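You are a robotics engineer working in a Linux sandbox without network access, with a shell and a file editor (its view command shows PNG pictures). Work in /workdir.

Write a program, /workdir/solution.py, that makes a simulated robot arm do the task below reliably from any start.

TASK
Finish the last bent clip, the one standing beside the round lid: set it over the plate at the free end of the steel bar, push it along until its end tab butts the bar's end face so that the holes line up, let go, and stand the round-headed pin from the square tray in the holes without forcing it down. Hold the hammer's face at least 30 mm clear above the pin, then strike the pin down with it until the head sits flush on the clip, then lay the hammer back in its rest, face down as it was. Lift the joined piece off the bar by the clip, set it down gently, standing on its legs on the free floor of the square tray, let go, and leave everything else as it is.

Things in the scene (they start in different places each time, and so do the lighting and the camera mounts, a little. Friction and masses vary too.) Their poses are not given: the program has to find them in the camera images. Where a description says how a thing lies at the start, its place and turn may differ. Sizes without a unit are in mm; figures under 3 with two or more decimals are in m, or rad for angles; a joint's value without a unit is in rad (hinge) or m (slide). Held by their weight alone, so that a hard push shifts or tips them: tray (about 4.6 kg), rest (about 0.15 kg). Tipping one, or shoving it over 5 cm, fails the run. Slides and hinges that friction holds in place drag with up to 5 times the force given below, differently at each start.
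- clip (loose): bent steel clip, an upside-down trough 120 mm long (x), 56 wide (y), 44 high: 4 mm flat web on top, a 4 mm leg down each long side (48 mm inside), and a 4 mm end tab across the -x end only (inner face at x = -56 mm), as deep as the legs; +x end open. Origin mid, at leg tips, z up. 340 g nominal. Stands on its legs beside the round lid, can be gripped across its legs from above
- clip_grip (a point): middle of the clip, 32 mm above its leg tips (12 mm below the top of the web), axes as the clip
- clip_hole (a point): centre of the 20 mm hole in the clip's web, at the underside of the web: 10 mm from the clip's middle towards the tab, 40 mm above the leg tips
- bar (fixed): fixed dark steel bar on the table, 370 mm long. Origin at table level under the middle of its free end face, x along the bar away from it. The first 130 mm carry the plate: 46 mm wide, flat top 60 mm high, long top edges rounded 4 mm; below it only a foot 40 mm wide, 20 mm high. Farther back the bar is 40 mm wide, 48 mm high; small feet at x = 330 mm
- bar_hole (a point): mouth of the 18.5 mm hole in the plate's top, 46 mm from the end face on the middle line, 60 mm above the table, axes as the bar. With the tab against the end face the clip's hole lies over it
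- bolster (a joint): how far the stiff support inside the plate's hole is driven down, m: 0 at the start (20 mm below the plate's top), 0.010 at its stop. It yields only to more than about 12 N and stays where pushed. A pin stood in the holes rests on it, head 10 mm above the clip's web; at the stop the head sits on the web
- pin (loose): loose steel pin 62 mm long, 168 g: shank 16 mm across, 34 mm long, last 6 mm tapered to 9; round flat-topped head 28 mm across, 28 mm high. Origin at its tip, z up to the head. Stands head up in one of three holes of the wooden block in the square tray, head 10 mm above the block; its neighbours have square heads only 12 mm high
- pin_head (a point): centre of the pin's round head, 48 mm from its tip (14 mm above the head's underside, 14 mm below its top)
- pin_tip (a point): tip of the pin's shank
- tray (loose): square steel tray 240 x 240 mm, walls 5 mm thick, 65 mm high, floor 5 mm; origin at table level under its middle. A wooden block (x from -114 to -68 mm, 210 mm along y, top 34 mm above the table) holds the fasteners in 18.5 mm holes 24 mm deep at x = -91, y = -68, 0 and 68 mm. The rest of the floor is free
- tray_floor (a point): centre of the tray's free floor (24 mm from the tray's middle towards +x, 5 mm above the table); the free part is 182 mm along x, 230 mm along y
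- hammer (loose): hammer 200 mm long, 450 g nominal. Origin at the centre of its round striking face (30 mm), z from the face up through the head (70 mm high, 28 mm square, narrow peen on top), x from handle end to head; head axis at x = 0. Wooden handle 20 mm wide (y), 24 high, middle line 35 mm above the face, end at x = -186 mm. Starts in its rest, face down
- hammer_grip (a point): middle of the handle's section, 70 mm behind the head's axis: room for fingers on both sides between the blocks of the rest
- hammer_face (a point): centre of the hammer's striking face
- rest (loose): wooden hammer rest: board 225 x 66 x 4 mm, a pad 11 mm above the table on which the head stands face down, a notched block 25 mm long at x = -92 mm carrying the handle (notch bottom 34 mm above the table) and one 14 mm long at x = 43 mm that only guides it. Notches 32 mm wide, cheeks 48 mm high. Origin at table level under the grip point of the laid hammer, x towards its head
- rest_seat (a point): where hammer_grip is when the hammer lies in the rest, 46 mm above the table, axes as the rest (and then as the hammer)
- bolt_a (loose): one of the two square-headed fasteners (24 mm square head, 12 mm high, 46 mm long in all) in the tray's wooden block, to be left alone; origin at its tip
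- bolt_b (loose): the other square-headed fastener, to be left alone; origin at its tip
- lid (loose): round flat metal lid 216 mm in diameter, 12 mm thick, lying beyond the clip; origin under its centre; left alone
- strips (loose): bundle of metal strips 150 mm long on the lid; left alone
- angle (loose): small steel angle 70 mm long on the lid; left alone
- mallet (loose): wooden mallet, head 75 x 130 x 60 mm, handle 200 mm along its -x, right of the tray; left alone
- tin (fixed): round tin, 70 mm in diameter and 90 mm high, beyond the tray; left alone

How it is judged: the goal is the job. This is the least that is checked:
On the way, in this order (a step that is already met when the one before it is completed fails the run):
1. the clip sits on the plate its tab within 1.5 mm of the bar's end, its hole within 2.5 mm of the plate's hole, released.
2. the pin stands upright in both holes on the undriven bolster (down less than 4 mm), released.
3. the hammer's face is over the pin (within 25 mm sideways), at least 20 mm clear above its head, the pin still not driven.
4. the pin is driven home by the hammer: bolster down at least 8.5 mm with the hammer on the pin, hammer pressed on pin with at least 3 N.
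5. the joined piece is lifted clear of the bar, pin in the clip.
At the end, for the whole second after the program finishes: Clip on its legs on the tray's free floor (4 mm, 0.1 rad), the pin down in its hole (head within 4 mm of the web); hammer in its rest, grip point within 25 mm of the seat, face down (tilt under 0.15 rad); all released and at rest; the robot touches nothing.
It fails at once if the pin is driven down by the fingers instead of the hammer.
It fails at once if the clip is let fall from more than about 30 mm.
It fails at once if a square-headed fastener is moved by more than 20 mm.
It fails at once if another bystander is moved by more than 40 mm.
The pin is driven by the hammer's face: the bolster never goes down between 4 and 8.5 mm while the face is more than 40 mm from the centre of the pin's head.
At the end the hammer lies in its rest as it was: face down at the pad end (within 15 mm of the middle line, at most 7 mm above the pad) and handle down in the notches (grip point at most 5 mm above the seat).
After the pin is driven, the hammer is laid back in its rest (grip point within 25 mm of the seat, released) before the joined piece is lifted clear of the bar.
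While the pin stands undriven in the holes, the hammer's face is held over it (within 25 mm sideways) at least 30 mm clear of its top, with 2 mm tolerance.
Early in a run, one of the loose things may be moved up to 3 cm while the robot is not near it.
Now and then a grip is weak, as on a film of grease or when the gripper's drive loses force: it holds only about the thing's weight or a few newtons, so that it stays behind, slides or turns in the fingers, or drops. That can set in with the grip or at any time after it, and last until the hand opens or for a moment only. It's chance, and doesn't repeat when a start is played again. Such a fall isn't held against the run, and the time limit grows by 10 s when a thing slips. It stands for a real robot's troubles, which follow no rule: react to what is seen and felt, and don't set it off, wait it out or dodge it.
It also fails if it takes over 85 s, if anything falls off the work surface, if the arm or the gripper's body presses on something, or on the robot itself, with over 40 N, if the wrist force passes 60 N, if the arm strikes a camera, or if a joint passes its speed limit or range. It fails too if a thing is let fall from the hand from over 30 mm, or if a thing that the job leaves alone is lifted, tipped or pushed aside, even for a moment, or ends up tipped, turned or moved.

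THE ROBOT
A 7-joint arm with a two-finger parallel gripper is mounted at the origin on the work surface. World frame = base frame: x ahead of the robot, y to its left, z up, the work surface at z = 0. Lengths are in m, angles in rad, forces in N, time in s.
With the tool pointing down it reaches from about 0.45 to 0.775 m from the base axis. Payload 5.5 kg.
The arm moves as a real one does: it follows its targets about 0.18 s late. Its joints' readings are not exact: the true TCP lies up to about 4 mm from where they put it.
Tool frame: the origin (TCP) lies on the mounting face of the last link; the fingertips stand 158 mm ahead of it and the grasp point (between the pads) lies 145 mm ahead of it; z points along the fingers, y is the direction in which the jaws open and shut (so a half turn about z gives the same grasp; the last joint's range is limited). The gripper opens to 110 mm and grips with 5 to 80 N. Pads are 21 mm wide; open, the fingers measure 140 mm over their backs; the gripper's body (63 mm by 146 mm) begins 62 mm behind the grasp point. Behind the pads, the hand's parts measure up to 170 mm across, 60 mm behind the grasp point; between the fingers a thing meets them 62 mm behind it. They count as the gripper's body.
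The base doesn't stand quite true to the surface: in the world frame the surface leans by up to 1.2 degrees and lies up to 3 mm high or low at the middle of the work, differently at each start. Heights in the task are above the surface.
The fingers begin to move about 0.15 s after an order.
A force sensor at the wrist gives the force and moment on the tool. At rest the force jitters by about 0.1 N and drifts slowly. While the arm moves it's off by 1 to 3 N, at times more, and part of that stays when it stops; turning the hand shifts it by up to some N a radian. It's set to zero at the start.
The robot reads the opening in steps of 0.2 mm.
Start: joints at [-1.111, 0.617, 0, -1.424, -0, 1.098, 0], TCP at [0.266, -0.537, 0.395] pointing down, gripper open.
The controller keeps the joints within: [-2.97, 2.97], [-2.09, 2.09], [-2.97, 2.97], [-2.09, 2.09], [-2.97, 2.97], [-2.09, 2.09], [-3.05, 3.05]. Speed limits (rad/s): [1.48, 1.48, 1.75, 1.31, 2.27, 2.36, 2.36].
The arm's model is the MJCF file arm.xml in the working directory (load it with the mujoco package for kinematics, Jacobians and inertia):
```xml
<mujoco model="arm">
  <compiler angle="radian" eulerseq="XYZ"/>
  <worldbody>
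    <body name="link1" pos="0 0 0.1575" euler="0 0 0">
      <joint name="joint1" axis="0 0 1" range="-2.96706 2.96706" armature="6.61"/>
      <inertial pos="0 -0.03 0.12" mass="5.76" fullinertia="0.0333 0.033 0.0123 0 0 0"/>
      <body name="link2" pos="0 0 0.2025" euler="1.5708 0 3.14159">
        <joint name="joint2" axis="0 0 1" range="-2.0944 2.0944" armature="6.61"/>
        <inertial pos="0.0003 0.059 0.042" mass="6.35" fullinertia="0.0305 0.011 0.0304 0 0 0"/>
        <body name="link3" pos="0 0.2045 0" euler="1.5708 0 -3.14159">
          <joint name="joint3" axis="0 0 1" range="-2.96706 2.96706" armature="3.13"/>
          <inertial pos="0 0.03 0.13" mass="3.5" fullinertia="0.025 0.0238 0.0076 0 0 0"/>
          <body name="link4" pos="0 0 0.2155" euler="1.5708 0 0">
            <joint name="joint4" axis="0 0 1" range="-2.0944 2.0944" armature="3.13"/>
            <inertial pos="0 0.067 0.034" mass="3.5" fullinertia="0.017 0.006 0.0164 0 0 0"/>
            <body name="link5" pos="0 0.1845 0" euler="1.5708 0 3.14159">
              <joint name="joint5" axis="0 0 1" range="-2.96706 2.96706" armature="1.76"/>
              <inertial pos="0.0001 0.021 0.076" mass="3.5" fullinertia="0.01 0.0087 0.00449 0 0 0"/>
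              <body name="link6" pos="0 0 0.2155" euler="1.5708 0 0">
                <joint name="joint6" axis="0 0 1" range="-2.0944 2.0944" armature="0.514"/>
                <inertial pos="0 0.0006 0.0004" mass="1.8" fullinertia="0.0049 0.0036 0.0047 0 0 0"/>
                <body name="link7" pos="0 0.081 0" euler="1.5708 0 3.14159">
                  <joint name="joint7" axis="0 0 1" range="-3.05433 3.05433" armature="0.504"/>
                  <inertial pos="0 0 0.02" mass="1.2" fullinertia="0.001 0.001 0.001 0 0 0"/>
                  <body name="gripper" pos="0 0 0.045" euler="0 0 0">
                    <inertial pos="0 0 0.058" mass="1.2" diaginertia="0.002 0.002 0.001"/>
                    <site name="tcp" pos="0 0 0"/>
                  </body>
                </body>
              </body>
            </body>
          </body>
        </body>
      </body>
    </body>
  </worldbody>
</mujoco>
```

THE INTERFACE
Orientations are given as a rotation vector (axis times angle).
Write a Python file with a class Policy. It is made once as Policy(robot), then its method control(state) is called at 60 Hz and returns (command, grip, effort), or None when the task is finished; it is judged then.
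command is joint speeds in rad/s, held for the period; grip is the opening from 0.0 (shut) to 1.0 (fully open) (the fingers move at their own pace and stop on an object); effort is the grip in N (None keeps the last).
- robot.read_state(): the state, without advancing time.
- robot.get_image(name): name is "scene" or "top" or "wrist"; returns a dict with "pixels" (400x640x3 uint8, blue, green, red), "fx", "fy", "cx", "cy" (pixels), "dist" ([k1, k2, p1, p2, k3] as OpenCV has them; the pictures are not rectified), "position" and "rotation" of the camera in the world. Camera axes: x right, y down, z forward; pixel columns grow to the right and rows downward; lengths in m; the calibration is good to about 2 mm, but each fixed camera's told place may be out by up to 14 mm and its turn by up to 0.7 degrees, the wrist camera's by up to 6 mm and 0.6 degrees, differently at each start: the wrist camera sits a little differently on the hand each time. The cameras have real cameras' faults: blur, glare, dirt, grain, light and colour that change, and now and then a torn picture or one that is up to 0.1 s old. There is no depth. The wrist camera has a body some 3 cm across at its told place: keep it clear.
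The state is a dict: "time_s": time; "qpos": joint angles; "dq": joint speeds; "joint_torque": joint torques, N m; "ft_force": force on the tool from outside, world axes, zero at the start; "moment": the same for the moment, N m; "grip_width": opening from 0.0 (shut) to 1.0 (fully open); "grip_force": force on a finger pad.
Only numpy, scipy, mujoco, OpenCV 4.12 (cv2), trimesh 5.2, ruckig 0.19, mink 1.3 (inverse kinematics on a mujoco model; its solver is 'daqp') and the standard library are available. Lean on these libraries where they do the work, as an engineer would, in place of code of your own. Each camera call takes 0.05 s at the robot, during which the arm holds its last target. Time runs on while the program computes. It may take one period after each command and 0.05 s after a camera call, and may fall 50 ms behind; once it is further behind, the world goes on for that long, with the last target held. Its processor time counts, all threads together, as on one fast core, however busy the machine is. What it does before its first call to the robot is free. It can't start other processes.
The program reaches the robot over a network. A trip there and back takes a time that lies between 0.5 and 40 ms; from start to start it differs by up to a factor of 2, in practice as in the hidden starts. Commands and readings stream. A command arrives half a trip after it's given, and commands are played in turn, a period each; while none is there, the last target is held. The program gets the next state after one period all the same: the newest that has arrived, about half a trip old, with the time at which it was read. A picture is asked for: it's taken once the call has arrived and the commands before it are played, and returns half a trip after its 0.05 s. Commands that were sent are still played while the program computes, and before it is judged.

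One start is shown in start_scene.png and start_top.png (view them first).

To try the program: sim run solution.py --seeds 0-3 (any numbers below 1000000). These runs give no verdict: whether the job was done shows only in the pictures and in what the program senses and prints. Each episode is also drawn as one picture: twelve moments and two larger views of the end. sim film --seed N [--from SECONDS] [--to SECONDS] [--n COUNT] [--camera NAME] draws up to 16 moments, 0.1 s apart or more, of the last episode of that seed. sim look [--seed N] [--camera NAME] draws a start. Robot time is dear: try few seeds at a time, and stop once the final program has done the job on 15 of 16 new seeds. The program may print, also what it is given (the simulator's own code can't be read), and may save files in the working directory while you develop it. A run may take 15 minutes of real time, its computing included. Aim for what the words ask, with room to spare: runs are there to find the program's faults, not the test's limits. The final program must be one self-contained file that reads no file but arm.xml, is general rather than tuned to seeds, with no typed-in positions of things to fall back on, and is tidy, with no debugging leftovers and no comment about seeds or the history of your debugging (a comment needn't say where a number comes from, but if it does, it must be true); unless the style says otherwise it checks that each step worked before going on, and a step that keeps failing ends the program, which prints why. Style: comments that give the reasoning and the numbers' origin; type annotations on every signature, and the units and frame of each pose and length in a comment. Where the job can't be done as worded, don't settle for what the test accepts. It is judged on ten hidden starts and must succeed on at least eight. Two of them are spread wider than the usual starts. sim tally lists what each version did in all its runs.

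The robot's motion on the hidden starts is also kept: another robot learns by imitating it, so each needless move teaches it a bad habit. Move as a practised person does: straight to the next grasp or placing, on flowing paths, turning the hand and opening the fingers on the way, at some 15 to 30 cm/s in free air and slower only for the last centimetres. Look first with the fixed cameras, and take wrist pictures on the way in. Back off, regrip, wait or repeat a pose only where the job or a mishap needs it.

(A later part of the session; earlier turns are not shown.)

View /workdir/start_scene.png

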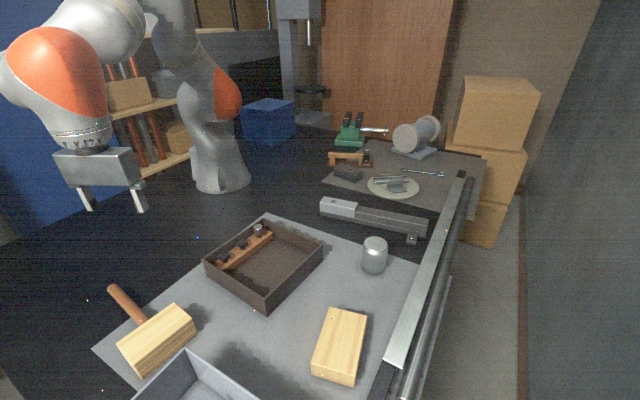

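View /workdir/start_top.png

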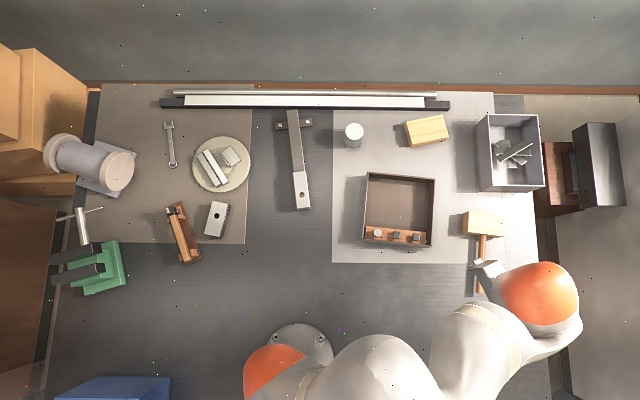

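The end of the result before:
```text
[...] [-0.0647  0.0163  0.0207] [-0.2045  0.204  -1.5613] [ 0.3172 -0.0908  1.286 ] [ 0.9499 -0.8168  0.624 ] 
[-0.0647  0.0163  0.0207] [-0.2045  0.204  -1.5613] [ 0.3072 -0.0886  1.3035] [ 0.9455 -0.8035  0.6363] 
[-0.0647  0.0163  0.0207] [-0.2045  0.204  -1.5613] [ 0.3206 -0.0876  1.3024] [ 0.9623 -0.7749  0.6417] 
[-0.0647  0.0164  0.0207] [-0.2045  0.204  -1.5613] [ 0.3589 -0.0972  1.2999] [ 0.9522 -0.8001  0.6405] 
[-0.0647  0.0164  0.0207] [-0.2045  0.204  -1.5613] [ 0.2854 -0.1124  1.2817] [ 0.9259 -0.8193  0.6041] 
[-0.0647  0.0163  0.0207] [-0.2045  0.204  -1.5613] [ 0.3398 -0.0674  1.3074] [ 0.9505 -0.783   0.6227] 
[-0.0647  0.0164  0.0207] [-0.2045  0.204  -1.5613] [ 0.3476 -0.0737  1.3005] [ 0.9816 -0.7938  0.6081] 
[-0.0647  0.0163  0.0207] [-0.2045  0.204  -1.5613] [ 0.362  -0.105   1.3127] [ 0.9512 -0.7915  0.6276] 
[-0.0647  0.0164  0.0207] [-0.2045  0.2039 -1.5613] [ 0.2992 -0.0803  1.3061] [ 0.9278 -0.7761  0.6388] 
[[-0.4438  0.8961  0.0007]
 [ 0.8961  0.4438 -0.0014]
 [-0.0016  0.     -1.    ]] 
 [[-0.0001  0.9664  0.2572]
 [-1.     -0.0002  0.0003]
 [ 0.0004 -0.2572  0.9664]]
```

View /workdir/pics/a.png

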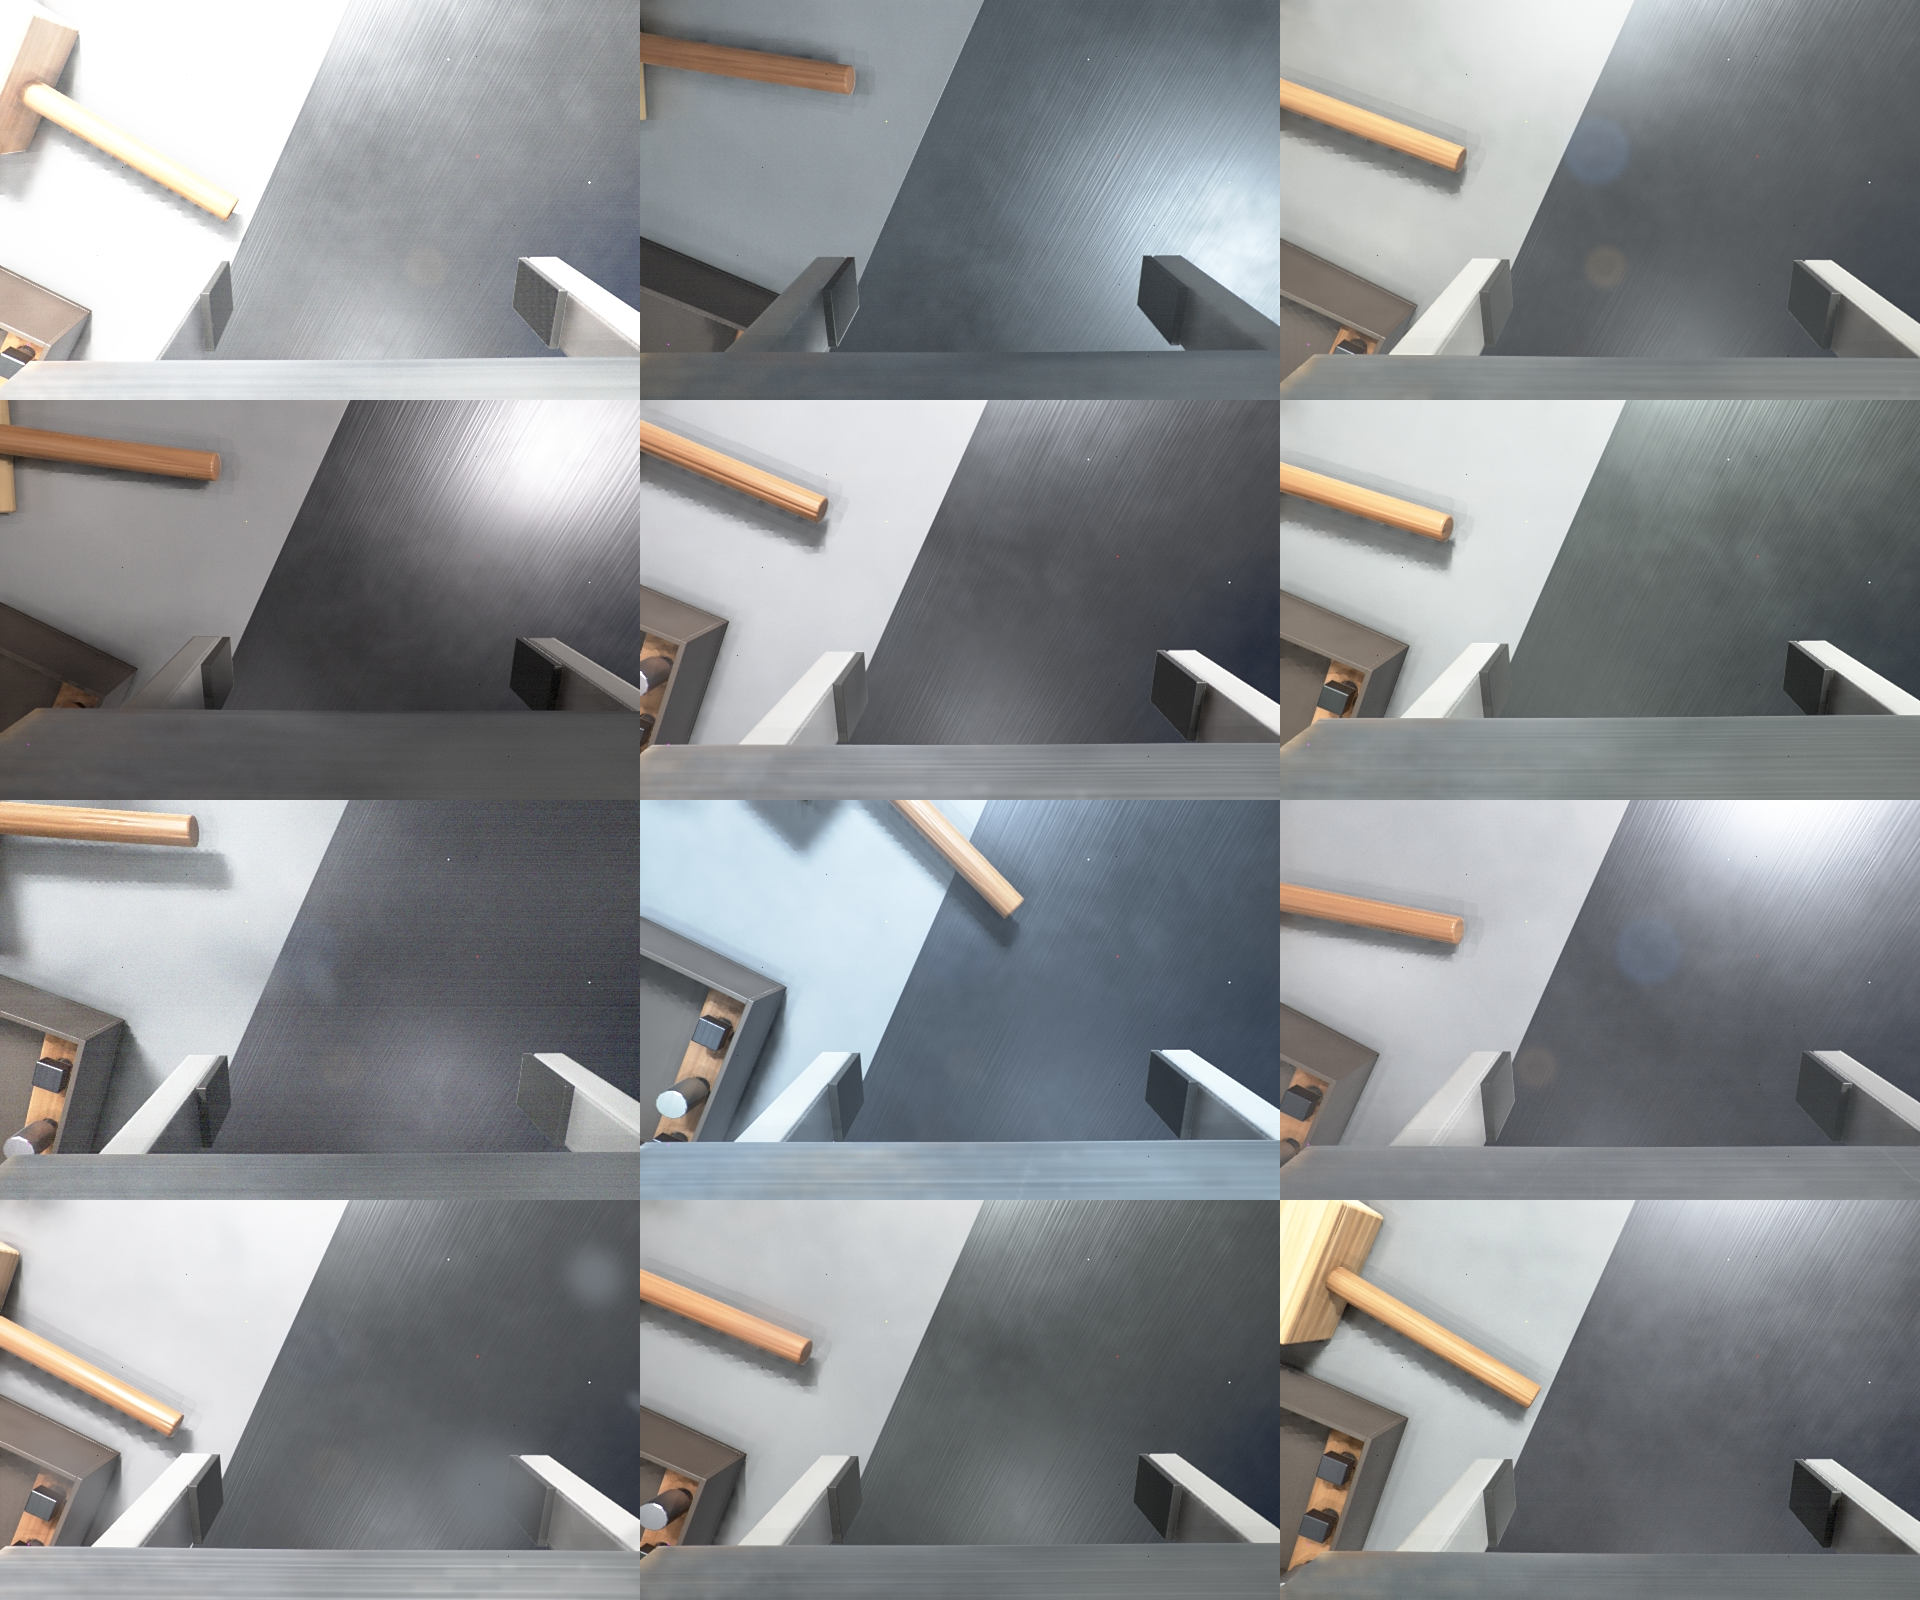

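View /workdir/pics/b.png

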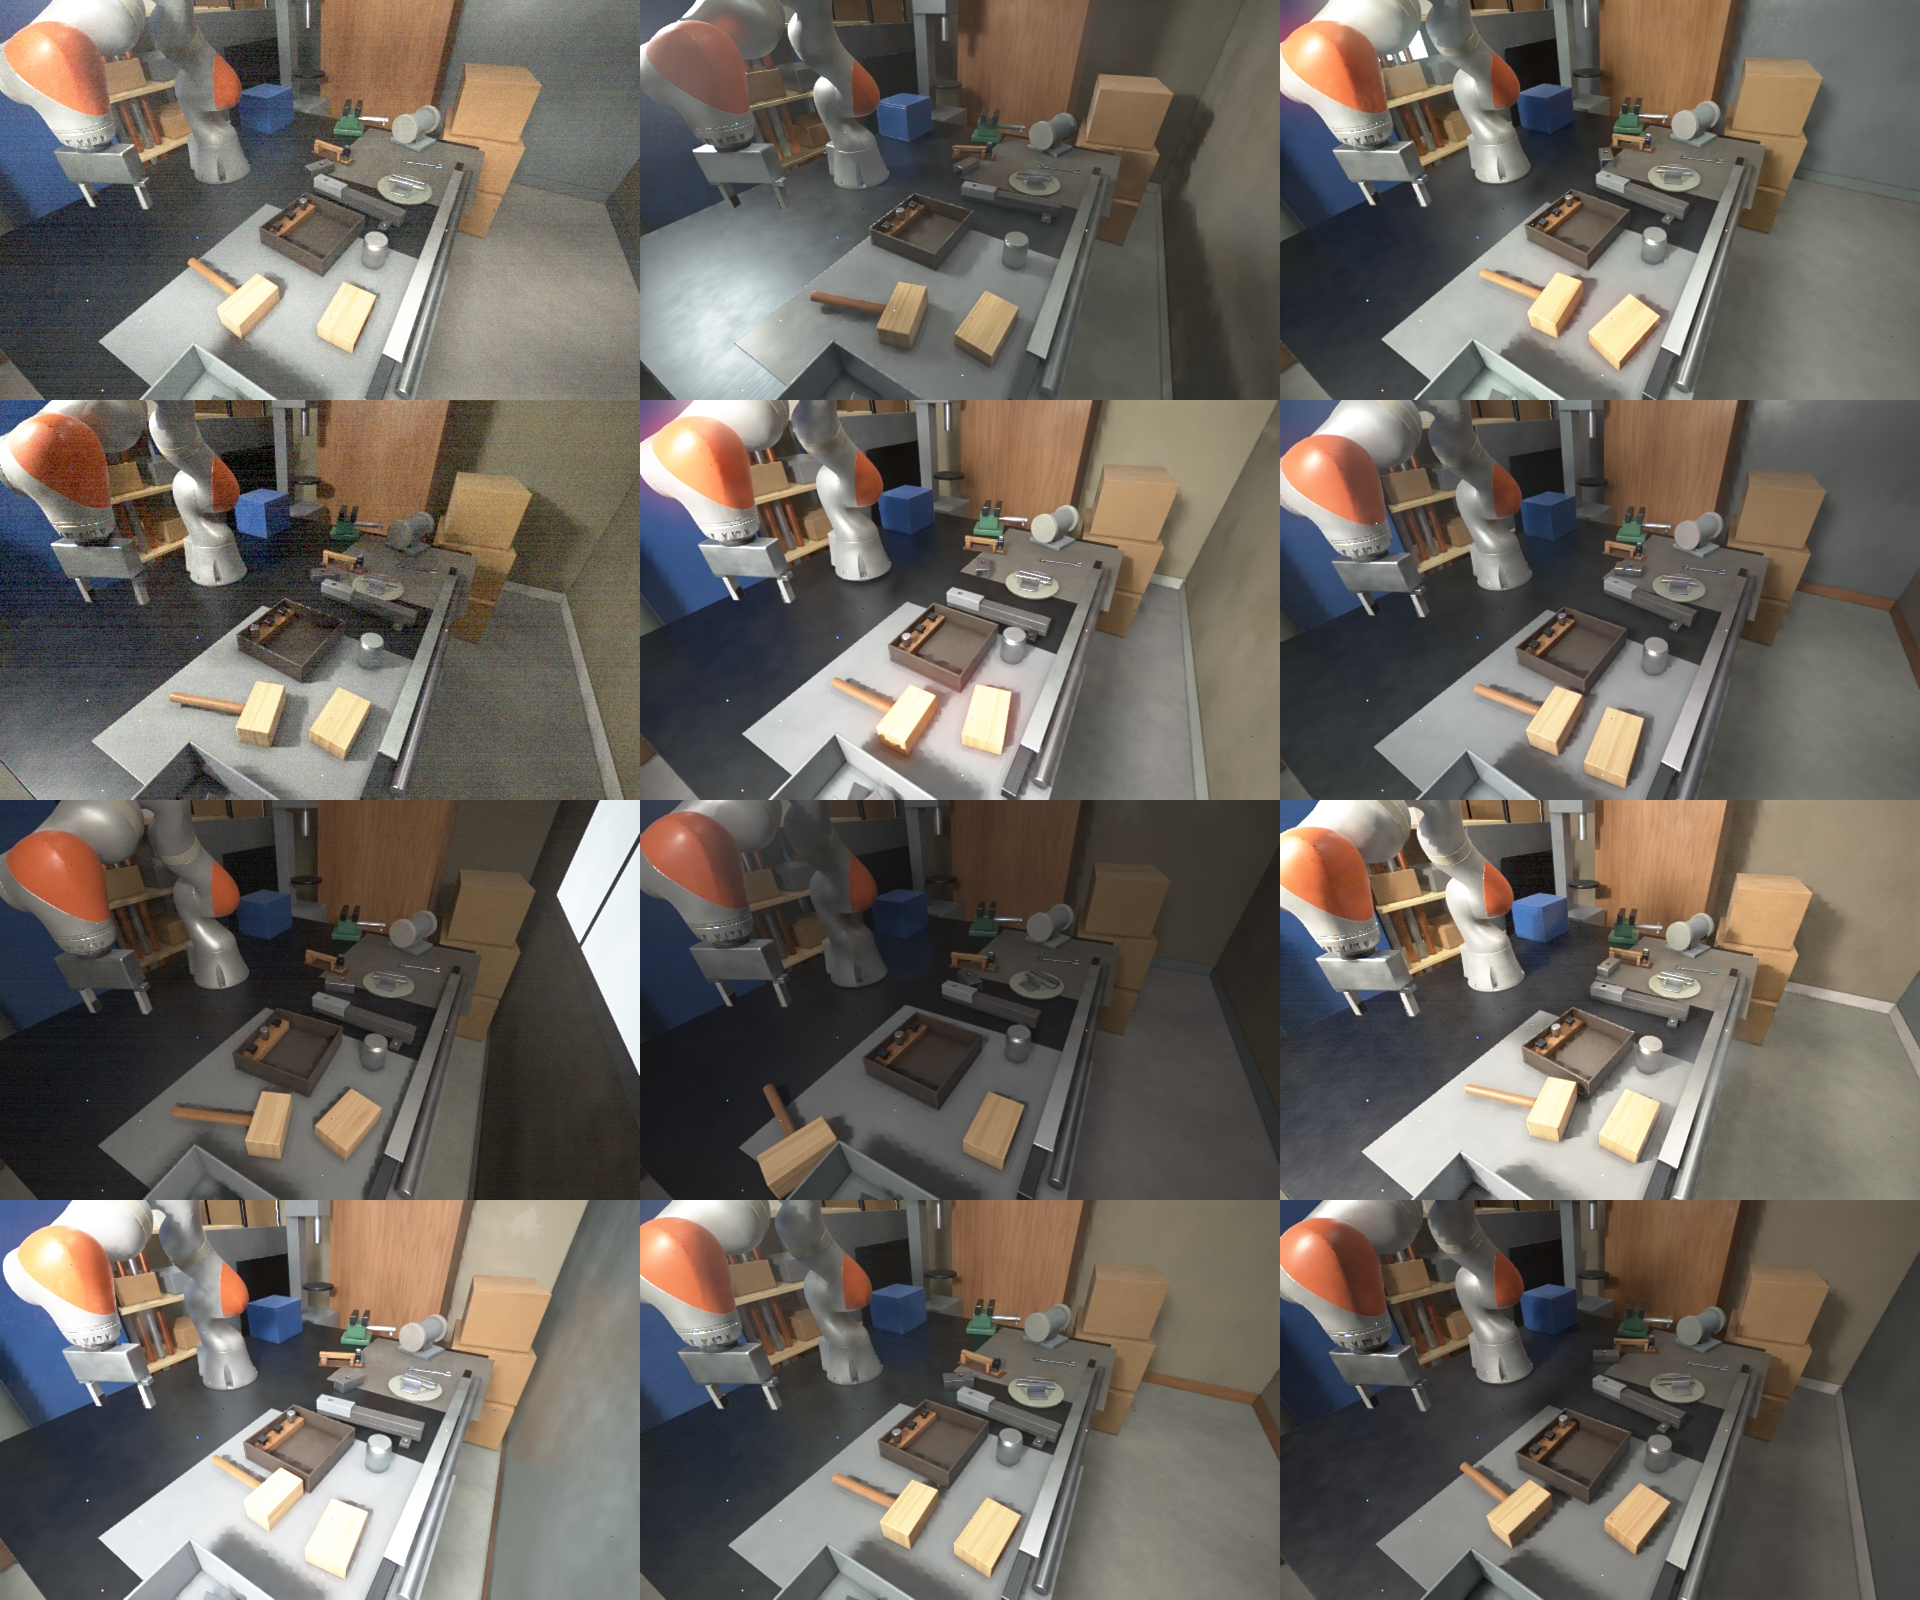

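```bash
cd /workdir; cat > dev/survey.py <<'E'
import numpy as np, pickle, glob, mujoco, time
from scipy.spatial.transform import Rotation as R
DT=1/60
class Policy:
    def __init__(s, robot):
        s.m=mujoco.MjModel.from_xml_path('arm.xml'); s.d=mujoco.MjData(s.m)
        s.r=robot; s.g=s.run(); s.log=[]; s.pics=[]; s.grip=1.; s.q=None
    def fk(s,q):
        s.d.qpos[:]=q; mujoco.mj_kinematics(s.m,s.d); mujoco.mj_comPos(s.m,s.d)
        return s.d.site_xpos[0].copy(), s.d.site_xmat[0].reshape(3,3).copy()
    def ik(s,p,yaw):
        Rt=R.from_euler('z',yaw).as_matrix()@np.diag([-1,1,-1.]); q=s.q.copy()
        for _ in range(3):
            pp,RR=s.fk(q); J=np.zeros((6,7)); mujoco.mj_jacSite(s.m,s.d,J[:3],J[3:],0)
            e=np.r_[p-pp,R.from_matrix(Rt@RR.T).as_rotvec()]
            J[:,2]=0; q+=np.linalg.pinv(J)@e
        return q
    def pic(s,tag,n='wrist'):
        im=s.r.get_image(n); s.pics.append((tag,s.st['time_s'],im,s.r.read_state()))
    def move(s,x,T,every=None,lin=False):
        x0=s.x.copy(); n=int(T*60)
        for i in range(1,n+1):
            u=i/n; u=u if lin else u*u*(3-2*u); s.x=x0+(np.array(x)-x0)*u
            r,th,z,yaw=s.x
            yield s.ik(np.array([r*np.cos(th),r*np.sin(th),z]),yaw)
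            if every and i%every==0: s.pic('mov')
    def wait(s,T):
        for i in range(int(T*60)): yield s.q
    def run(s):
        p,Rr=s.fk(s.q); s.x=np.array([np.hypot(*p[:2]),np.arctan2(p[1],p[0]),p[2],s.q[0]])
        s.pic('top','top'); s.pic('still')
        yield from s.move([.55,-.45,.33,0],2.0); yield from s.wait(.6); s.pic('still')
        yield from s.move([.5,.1,.33,0],1.6,every=24); yield from s.wait(.6); s.pic('still')
        yield from s.move([.5,.1,.27,0],.2,lin=True); yield from s.wait(.8); s.pic('still')
        yield from s.move([.5,.55,.3,0],1.6); yield from s.wait(.6); s.pic('still')
        yield from s.move([.6,.85,.3,0],1.6); yield from s.wait(.6); s.pic('still');s.pic('top','top')
        yield from s.move([.6,.85,.3,1.57],1.6); yield from s.wait(.6); s.pic('still')
        s.grip=.5; yield from s.wait(1.2); s.pic('still')
        s.grip=.0; yield from s.wait(1.2); s.pic('still')
        s.grip=1; yield from s.wait(1.5)
    def control(s, st):
        s.st=st
        if s.q is None: s.q=st['qpos'].copy()
        try: q=next(s.g)
        except StopIteration:
            k=len(glob.glob('/workdir/data/sv_*'))
            pickle.dump((s.log,s.pics),open(f'/workdir/data/sv_{k}.pkl','wb')); return None
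        v=(q-s.q)/DT; s.q=q; s.log.append((st,q.copy(),s.grip))
        return v,s.grip,30.
E
sim run dev/survey.py --seeds 0-1; cat > dev/v2.py <<'E'
import pickle,cv2,numpy as np,sys
log,pics=pickle.load(open(f'data/sv_{sys.argv[1]}.pkl','rb'))
ims=[p[2]['pixels'] for p in pics]
while len(ims)%3: ims.append(ims[0]*0)
cv2.imwrite(sys.argv[2],np.vstack([np.hstack(ims[i:i+3]) for i in range(0,len(ims),3)]))
E
python dev/v2.py 0 pics/a.png; python dev/v2.py 1 pics/b.png; python -c "import matplotlib; print(matplotlib.__version__)"
```

View /workdir/pics/a.png

View /workdir/pics/b.png

```text
seed 0: ran (18.62 s)
  peaks (forces smoothed over 0.04 s; joint_speed as a share of its limit): {'wrist_N': 3.44, 'joint_speed': 0.61}
seed 1: ran (18.57 s)
  peaks (forces smoothed over 0.04 s; joint_speed as a share of its limit): {'wrist_N': 3.46, 'joint_speed': 0.61}
seed 0 drawn, picture: /workdir/pics/film_14_0.png
seed 1 drawn, picture: /workdir/pics/film_14_1.png
2 run
Traceback (most recent call last):
  File "<string>", line 1, in <module>
    import matplotlib; print(matplotlib.__version__)
    ^^^^^^^^^^^^^^^^^
ModuleNotFoundError: No module named 'matplotlib'
```

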